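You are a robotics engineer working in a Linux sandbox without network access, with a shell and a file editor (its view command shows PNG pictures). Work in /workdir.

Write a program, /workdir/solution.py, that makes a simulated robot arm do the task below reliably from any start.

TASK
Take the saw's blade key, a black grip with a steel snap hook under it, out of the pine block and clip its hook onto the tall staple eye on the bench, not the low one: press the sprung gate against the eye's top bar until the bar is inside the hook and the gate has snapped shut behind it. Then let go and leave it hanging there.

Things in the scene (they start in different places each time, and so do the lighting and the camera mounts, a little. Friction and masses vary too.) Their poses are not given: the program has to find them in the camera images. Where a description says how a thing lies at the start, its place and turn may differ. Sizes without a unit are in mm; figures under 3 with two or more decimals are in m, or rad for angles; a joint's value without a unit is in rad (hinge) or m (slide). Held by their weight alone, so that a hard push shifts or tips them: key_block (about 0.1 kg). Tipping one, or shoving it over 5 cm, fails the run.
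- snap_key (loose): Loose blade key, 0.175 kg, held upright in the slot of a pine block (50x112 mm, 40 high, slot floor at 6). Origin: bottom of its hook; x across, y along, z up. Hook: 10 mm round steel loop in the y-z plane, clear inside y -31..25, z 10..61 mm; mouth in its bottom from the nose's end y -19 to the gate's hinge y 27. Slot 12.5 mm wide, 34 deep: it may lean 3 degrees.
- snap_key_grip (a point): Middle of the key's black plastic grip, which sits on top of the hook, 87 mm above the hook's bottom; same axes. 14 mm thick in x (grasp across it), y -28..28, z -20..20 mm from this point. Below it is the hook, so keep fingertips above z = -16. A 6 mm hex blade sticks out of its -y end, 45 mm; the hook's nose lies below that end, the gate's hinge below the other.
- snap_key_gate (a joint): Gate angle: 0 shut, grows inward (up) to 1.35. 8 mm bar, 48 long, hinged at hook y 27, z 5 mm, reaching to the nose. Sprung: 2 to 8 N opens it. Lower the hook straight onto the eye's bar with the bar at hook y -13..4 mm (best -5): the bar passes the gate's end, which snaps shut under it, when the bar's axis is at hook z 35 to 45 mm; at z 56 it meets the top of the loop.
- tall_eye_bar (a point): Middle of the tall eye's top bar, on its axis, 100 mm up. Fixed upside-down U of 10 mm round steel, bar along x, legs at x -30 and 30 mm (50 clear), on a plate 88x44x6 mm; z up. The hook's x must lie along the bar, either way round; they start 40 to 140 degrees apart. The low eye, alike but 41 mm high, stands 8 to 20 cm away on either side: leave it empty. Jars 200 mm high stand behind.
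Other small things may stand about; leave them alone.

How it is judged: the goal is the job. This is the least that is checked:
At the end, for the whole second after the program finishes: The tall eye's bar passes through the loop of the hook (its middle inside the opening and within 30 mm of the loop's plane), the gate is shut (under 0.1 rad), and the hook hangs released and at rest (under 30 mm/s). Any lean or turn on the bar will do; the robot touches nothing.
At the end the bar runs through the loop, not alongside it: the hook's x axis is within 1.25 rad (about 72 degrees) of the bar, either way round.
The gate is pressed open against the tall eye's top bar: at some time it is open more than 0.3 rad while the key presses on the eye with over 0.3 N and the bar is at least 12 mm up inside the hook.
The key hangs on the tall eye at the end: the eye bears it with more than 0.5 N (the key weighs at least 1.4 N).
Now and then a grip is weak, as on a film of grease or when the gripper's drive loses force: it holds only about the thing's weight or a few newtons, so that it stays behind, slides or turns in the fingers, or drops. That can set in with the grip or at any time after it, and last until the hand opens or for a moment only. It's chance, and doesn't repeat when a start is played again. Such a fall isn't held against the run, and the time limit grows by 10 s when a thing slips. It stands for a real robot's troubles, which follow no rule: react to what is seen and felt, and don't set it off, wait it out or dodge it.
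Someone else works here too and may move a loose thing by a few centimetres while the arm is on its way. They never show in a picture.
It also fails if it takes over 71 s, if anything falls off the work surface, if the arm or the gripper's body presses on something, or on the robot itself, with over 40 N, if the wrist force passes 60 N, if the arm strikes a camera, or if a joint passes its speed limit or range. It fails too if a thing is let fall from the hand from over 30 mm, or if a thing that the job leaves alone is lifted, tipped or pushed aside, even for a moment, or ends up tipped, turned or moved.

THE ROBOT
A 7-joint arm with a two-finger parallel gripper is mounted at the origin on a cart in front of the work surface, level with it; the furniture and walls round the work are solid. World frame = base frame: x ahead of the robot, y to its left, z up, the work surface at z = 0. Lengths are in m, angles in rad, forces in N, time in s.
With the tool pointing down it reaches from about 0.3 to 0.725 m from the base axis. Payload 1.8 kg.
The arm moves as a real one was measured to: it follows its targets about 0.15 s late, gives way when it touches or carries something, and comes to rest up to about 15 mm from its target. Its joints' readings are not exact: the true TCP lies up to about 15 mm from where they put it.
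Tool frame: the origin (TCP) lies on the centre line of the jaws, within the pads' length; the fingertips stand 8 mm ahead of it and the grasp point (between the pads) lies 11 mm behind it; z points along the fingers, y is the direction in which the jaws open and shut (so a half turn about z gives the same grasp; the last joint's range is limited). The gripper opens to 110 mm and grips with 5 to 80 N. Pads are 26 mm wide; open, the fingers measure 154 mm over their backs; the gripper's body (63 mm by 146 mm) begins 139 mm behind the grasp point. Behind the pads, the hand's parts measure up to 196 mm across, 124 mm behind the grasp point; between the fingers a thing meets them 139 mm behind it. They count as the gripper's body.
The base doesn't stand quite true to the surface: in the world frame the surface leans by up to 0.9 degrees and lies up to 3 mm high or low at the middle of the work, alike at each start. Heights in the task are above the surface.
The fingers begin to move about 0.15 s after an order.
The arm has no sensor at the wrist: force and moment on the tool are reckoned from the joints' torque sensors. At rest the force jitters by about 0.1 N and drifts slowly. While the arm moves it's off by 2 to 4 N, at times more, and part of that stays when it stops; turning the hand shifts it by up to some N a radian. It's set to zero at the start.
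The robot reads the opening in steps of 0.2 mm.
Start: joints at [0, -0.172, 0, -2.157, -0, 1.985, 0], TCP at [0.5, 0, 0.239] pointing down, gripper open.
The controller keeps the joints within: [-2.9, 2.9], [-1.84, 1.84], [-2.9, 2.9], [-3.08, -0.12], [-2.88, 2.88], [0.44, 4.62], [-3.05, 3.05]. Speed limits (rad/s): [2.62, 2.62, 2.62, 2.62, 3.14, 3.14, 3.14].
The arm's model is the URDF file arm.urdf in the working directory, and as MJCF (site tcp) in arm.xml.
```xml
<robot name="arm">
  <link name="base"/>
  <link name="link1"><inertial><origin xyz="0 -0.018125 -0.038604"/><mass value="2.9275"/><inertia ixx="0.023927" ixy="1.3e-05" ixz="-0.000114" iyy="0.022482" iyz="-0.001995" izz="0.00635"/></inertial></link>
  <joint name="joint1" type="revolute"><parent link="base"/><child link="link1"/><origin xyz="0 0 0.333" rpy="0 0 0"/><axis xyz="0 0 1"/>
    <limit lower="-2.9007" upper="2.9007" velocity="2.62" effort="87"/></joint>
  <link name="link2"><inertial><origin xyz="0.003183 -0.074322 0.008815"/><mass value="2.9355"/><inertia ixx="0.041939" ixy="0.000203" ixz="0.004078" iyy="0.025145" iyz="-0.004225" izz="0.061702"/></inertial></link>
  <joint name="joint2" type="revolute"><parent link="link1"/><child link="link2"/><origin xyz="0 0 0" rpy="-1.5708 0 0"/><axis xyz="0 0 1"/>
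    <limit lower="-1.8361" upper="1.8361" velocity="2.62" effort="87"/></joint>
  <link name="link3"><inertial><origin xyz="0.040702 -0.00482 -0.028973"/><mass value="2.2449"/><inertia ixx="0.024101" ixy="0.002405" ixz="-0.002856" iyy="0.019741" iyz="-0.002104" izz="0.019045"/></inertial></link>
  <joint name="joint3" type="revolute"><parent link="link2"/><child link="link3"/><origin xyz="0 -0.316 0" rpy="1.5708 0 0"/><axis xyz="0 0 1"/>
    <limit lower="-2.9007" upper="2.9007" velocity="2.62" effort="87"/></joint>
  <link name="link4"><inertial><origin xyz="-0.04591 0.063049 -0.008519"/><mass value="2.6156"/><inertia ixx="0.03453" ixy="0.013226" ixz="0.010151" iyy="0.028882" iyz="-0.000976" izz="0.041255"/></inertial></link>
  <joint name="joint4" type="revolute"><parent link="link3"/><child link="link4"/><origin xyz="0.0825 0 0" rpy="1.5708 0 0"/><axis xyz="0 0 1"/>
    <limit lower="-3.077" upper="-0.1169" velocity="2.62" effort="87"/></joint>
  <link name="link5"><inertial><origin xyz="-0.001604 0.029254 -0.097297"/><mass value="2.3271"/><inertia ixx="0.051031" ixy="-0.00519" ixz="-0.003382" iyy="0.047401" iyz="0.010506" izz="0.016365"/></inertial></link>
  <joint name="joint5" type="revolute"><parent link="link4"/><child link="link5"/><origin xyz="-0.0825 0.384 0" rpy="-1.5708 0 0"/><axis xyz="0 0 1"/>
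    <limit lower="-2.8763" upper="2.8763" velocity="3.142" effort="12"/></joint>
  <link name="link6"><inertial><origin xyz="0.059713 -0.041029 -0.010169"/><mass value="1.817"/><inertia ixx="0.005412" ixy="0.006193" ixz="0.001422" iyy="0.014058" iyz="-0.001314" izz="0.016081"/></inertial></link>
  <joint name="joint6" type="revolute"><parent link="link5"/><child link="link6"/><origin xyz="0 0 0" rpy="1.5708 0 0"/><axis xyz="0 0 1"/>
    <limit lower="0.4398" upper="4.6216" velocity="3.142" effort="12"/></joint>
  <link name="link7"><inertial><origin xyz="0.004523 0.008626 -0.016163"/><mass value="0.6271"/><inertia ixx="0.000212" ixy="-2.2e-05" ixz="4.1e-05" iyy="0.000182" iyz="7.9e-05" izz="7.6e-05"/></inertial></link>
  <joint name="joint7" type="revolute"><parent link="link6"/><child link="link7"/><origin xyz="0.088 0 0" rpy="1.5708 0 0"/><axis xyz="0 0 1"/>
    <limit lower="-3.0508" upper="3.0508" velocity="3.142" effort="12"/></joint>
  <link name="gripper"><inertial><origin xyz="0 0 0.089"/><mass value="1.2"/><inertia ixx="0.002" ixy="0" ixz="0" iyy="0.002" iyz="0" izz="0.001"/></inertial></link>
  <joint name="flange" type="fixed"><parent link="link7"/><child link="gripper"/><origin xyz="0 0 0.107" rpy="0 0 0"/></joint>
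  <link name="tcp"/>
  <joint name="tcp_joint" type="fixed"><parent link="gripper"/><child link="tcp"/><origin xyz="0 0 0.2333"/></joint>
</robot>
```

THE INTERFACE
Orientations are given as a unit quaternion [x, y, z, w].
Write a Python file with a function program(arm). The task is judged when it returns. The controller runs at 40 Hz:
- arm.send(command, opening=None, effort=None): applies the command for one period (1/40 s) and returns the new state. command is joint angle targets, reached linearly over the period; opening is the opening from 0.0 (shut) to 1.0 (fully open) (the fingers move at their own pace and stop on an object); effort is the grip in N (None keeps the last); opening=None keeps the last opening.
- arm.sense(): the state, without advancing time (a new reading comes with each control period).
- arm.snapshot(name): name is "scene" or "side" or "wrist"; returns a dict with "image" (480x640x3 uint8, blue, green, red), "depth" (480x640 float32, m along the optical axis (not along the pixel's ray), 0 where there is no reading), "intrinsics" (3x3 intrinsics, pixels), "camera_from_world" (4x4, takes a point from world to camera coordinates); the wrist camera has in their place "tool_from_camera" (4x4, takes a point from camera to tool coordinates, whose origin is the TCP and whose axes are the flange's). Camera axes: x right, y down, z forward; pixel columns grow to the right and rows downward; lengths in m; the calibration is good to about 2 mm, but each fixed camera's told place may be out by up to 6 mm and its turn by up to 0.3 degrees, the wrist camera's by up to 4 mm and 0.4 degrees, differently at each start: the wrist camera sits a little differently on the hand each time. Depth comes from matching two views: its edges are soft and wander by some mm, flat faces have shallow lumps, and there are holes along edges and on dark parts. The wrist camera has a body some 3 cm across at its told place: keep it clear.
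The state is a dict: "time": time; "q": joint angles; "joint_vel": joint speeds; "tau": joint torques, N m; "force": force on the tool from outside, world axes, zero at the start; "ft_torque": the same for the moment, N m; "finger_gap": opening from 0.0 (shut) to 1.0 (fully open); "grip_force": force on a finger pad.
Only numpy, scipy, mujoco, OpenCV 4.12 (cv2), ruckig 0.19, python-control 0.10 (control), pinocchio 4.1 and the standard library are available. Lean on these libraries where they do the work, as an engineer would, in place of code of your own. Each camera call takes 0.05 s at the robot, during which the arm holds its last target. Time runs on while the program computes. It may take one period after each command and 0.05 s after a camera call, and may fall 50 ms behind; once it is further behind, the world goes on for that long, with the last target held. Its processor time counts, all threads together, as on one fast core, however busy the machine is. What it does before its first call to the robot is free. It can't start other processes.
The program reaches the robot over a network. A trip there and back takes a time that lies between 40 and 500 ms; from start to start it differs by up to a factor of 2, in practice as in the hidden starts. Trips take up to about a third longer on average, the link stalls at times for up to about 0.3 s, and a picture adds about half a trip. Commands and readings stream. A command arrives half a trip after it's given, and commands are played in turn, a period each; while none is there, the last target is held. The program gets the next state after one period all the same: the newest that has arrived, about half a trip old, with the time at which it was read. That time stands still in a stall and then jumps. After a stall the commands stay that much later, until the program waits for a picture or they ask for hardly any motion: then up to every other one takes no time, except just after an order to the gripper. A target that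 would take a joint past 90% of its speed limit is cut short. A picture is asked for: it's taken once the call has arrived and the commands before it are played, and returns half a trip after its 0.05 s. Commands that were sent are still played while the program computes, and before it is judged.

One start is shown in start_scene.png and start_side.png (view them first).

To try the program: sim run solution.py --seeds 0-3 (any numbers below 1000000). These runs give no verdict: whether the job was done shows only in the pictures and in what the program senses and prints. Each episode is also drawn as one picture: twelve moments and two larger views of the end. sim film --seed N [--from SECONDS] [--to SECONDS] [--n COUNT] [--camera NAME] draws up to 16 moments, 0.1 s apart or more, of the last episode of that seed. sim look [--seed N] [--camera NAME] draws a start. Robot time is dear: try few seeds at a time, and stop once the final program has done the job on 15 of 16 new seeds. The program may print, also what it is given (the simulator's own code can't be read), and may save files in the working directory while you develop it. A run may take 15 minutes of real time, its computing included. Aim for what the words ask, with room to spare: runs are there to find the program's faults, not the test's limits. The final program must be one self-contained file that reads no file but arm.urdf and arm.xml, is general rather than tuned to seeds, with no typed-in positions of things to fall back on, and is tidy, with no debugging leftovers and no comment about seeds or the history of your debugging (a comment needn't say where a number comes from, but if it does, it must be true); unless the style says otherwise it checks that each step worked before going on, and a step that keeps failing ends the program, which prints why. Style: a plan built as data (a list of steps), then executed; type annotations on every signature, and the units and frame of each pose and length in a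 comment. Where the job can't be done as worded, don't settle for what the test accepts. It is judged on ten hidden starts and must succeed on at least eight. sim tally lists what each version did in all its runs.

```bash
cd /workdir; ls -la; cat arm.xml; sim --help; nproc
```

View /workdir/start_scene.png

View /workdir/start_side.png

```text
total 820
drwxr-xr-x  3 agent agent   4096 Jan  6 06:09 .
drwxr-xr-x 23 root  root    4096 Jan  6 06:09 ..
-rw-r--r--  1 agent agent   3548 Jan  1  1970 arm.urdf
-rw-r--r--  1 agent agent   2520 Jan  1  1970 arm.xml
drwxr-xr-x  2 agent agent   4096 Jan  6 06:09 pics
-rw-r--r--  1 agent agent 440540 Jan  1  1970 start_scene.png
-rw-r--r--  1 agent agent 375627 Jan  1  1970 start_side.png
<mujoco model="arm">
  <compiler angle="radian" eulerseq="XYZ"/>
  <worldbody>
    <body name="link1" pos="0 0 0.333" euler="0 0 0">
      <joint name="joint1" axis="0 0 1" range="-2.9007 2.9007" armature="0.178"/>
      <inertial pos="0 -0.018125 -0.038604" mass="2.9275" fullinertia="0.023927 0.022482 0.00635 1.3e-05 -0.000114 -0.001995"/>
      <body name="link2" pos="0 0 0" euler="-1.5708 0 0">
        <joint name="joint2" axis="0 0 1" range="-1.8361 1.8361" armature="0.224"/>
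        <inertial pos="0.003183 -0.074322 0.008815" mass="2.9355" fullinertia="0.041939 0.025145 0.061702 0.000203 0.004078 -0.004225"/>
        <body name="link3" pos="0 -0.316 0" euler="1.5708 0 0">
          <joint name="joint3" axis="0 0 1" range="-2.9007 2.9007" armature="0.163"/>
          <inertial pos="0.040702 -0.00482 -0.028973" mass="2.2449" fullinertia="0.024101 0.019741 0.019045 0.002405 -0.002856 -0.002104"/>
          <body name="link4" pos="0.0825 0 0" euler="1.5708 0 0">
            <joint name="joint4" axis="0 0 1" range="-3.077 -0.1169" armature="0.0147"/>
            <inertial pos="-0.04591 0.063049 -0.008519" mass="2.6156" fullinertia="0.03453 0.028882 0.041255 0.013226 0.010151 -0.000976"/>
            <body name="link5" pos="-0.0825 0.384 0" euler="-1.5708 0 0">
              <joint name="joint5" axis="0 0 1" range="-2.8763 2.8763" armature="0.0793"/>
              <inertial pos="-0.001604 0.029254 -0.097297" mass="2.3271" fullinertia="0.051031 0.047401 0.016365 -0.00519 -0.003382 0.010506"/>
              <body name="link6" pos="0 0 0" euler="1.5708 0 0">
                <joint name="joint6" axis="0 0 1" range="0.4398 4.6216" armature="0.0414"/>
                <inertial pos="0.059713 -0.041029 -0.010169" mass="1.817" fullinertia="0.005412 0.014058 0.016081 0.006193 0.001422 -0.001314"/>
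                <body name="link7" pos="0.088 0 0" euler="1.5708 0 0">
                  <joint name="joint7" axis="0 0 1" range="-3.0508 3.0508" armature="0.0268"/>
                  <inertial pos="0.004523 0.008626 -0.016163" mass="0.6271" fullinertia="0.000212 0.000182 7.6e-05 -2.2e-05 4.1e-05 7.9e-05"/>
                  <body name="gripper" pos="0 0 0.107" euler="0 0 0">
                    <inertial pos="0 0 0.089" mass="1.2" diaginertia="0.002 0.002 0.001"/>
                    <site name="tcp" pos="0 0 0.2333"/>
                  </body>
                </body>
              </body>
            </body>
          </body>
        </body>
      </body>
    </body>
  </worldbody>
</mujoco>usage: sim [-h] {run,look,film,tally} ...

positional arguments:
  {run,look,film,tally}

options:
  -h, --help            show this help message and exit
4
```

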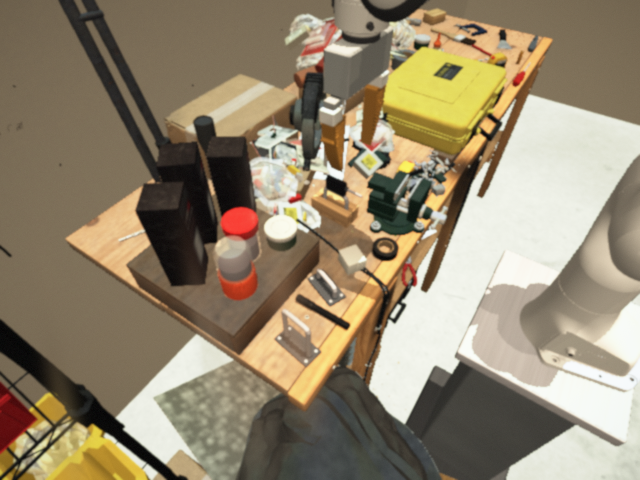

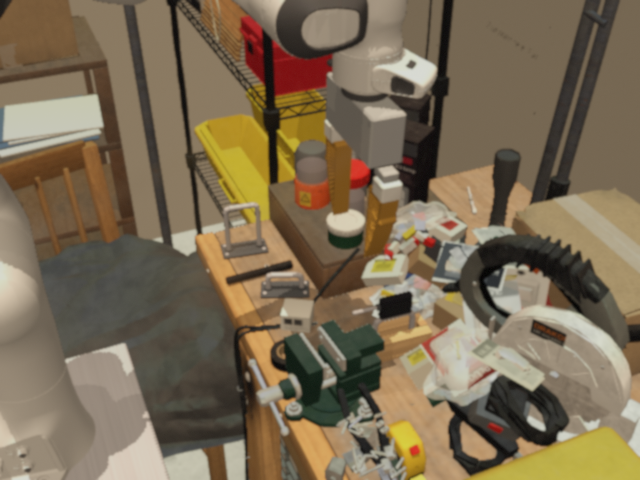

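```bash
cd /workdir; for c in run look film tally; do sim $c --help; done; ls pics; sim look --seed 1; sim look --seed 1 --camera wrist; ls pics; python -V
```

```text
usage: sim run [-h] [--seeds SEEDS] [--film] program

positional arguments:
  program

options:
  -h, --help     show this help message and exit
  --seeds SEEDS
  --film
usage: sim look [-h] [--seed SEED] [--camera CAMERA]

options:
  -h, --help       show this help message and exit
  --seed SEED
  --camera CAMERA
usage: sim film [-h] [--seed SEED] [--from START] [--to STOP] [--n N]
                [--camera CAMERA]

options:
  -h, --help       show this help message and exit
  --seed SEED
  --from START
  --to STOP
  --n N
  --camera CAMERA
usage: sim tally [-h] [program]

positional arguments:
  program

options:
  -h, --help  show this help message and exit
picture: /workdir/pics/look_1.png
picture: /workdir/pics/look_2.png
look_1.png
look_2.png
Python 3.13.15
```

View /workdir/pics/look_1.png

View /workdir/pics/look_2.png

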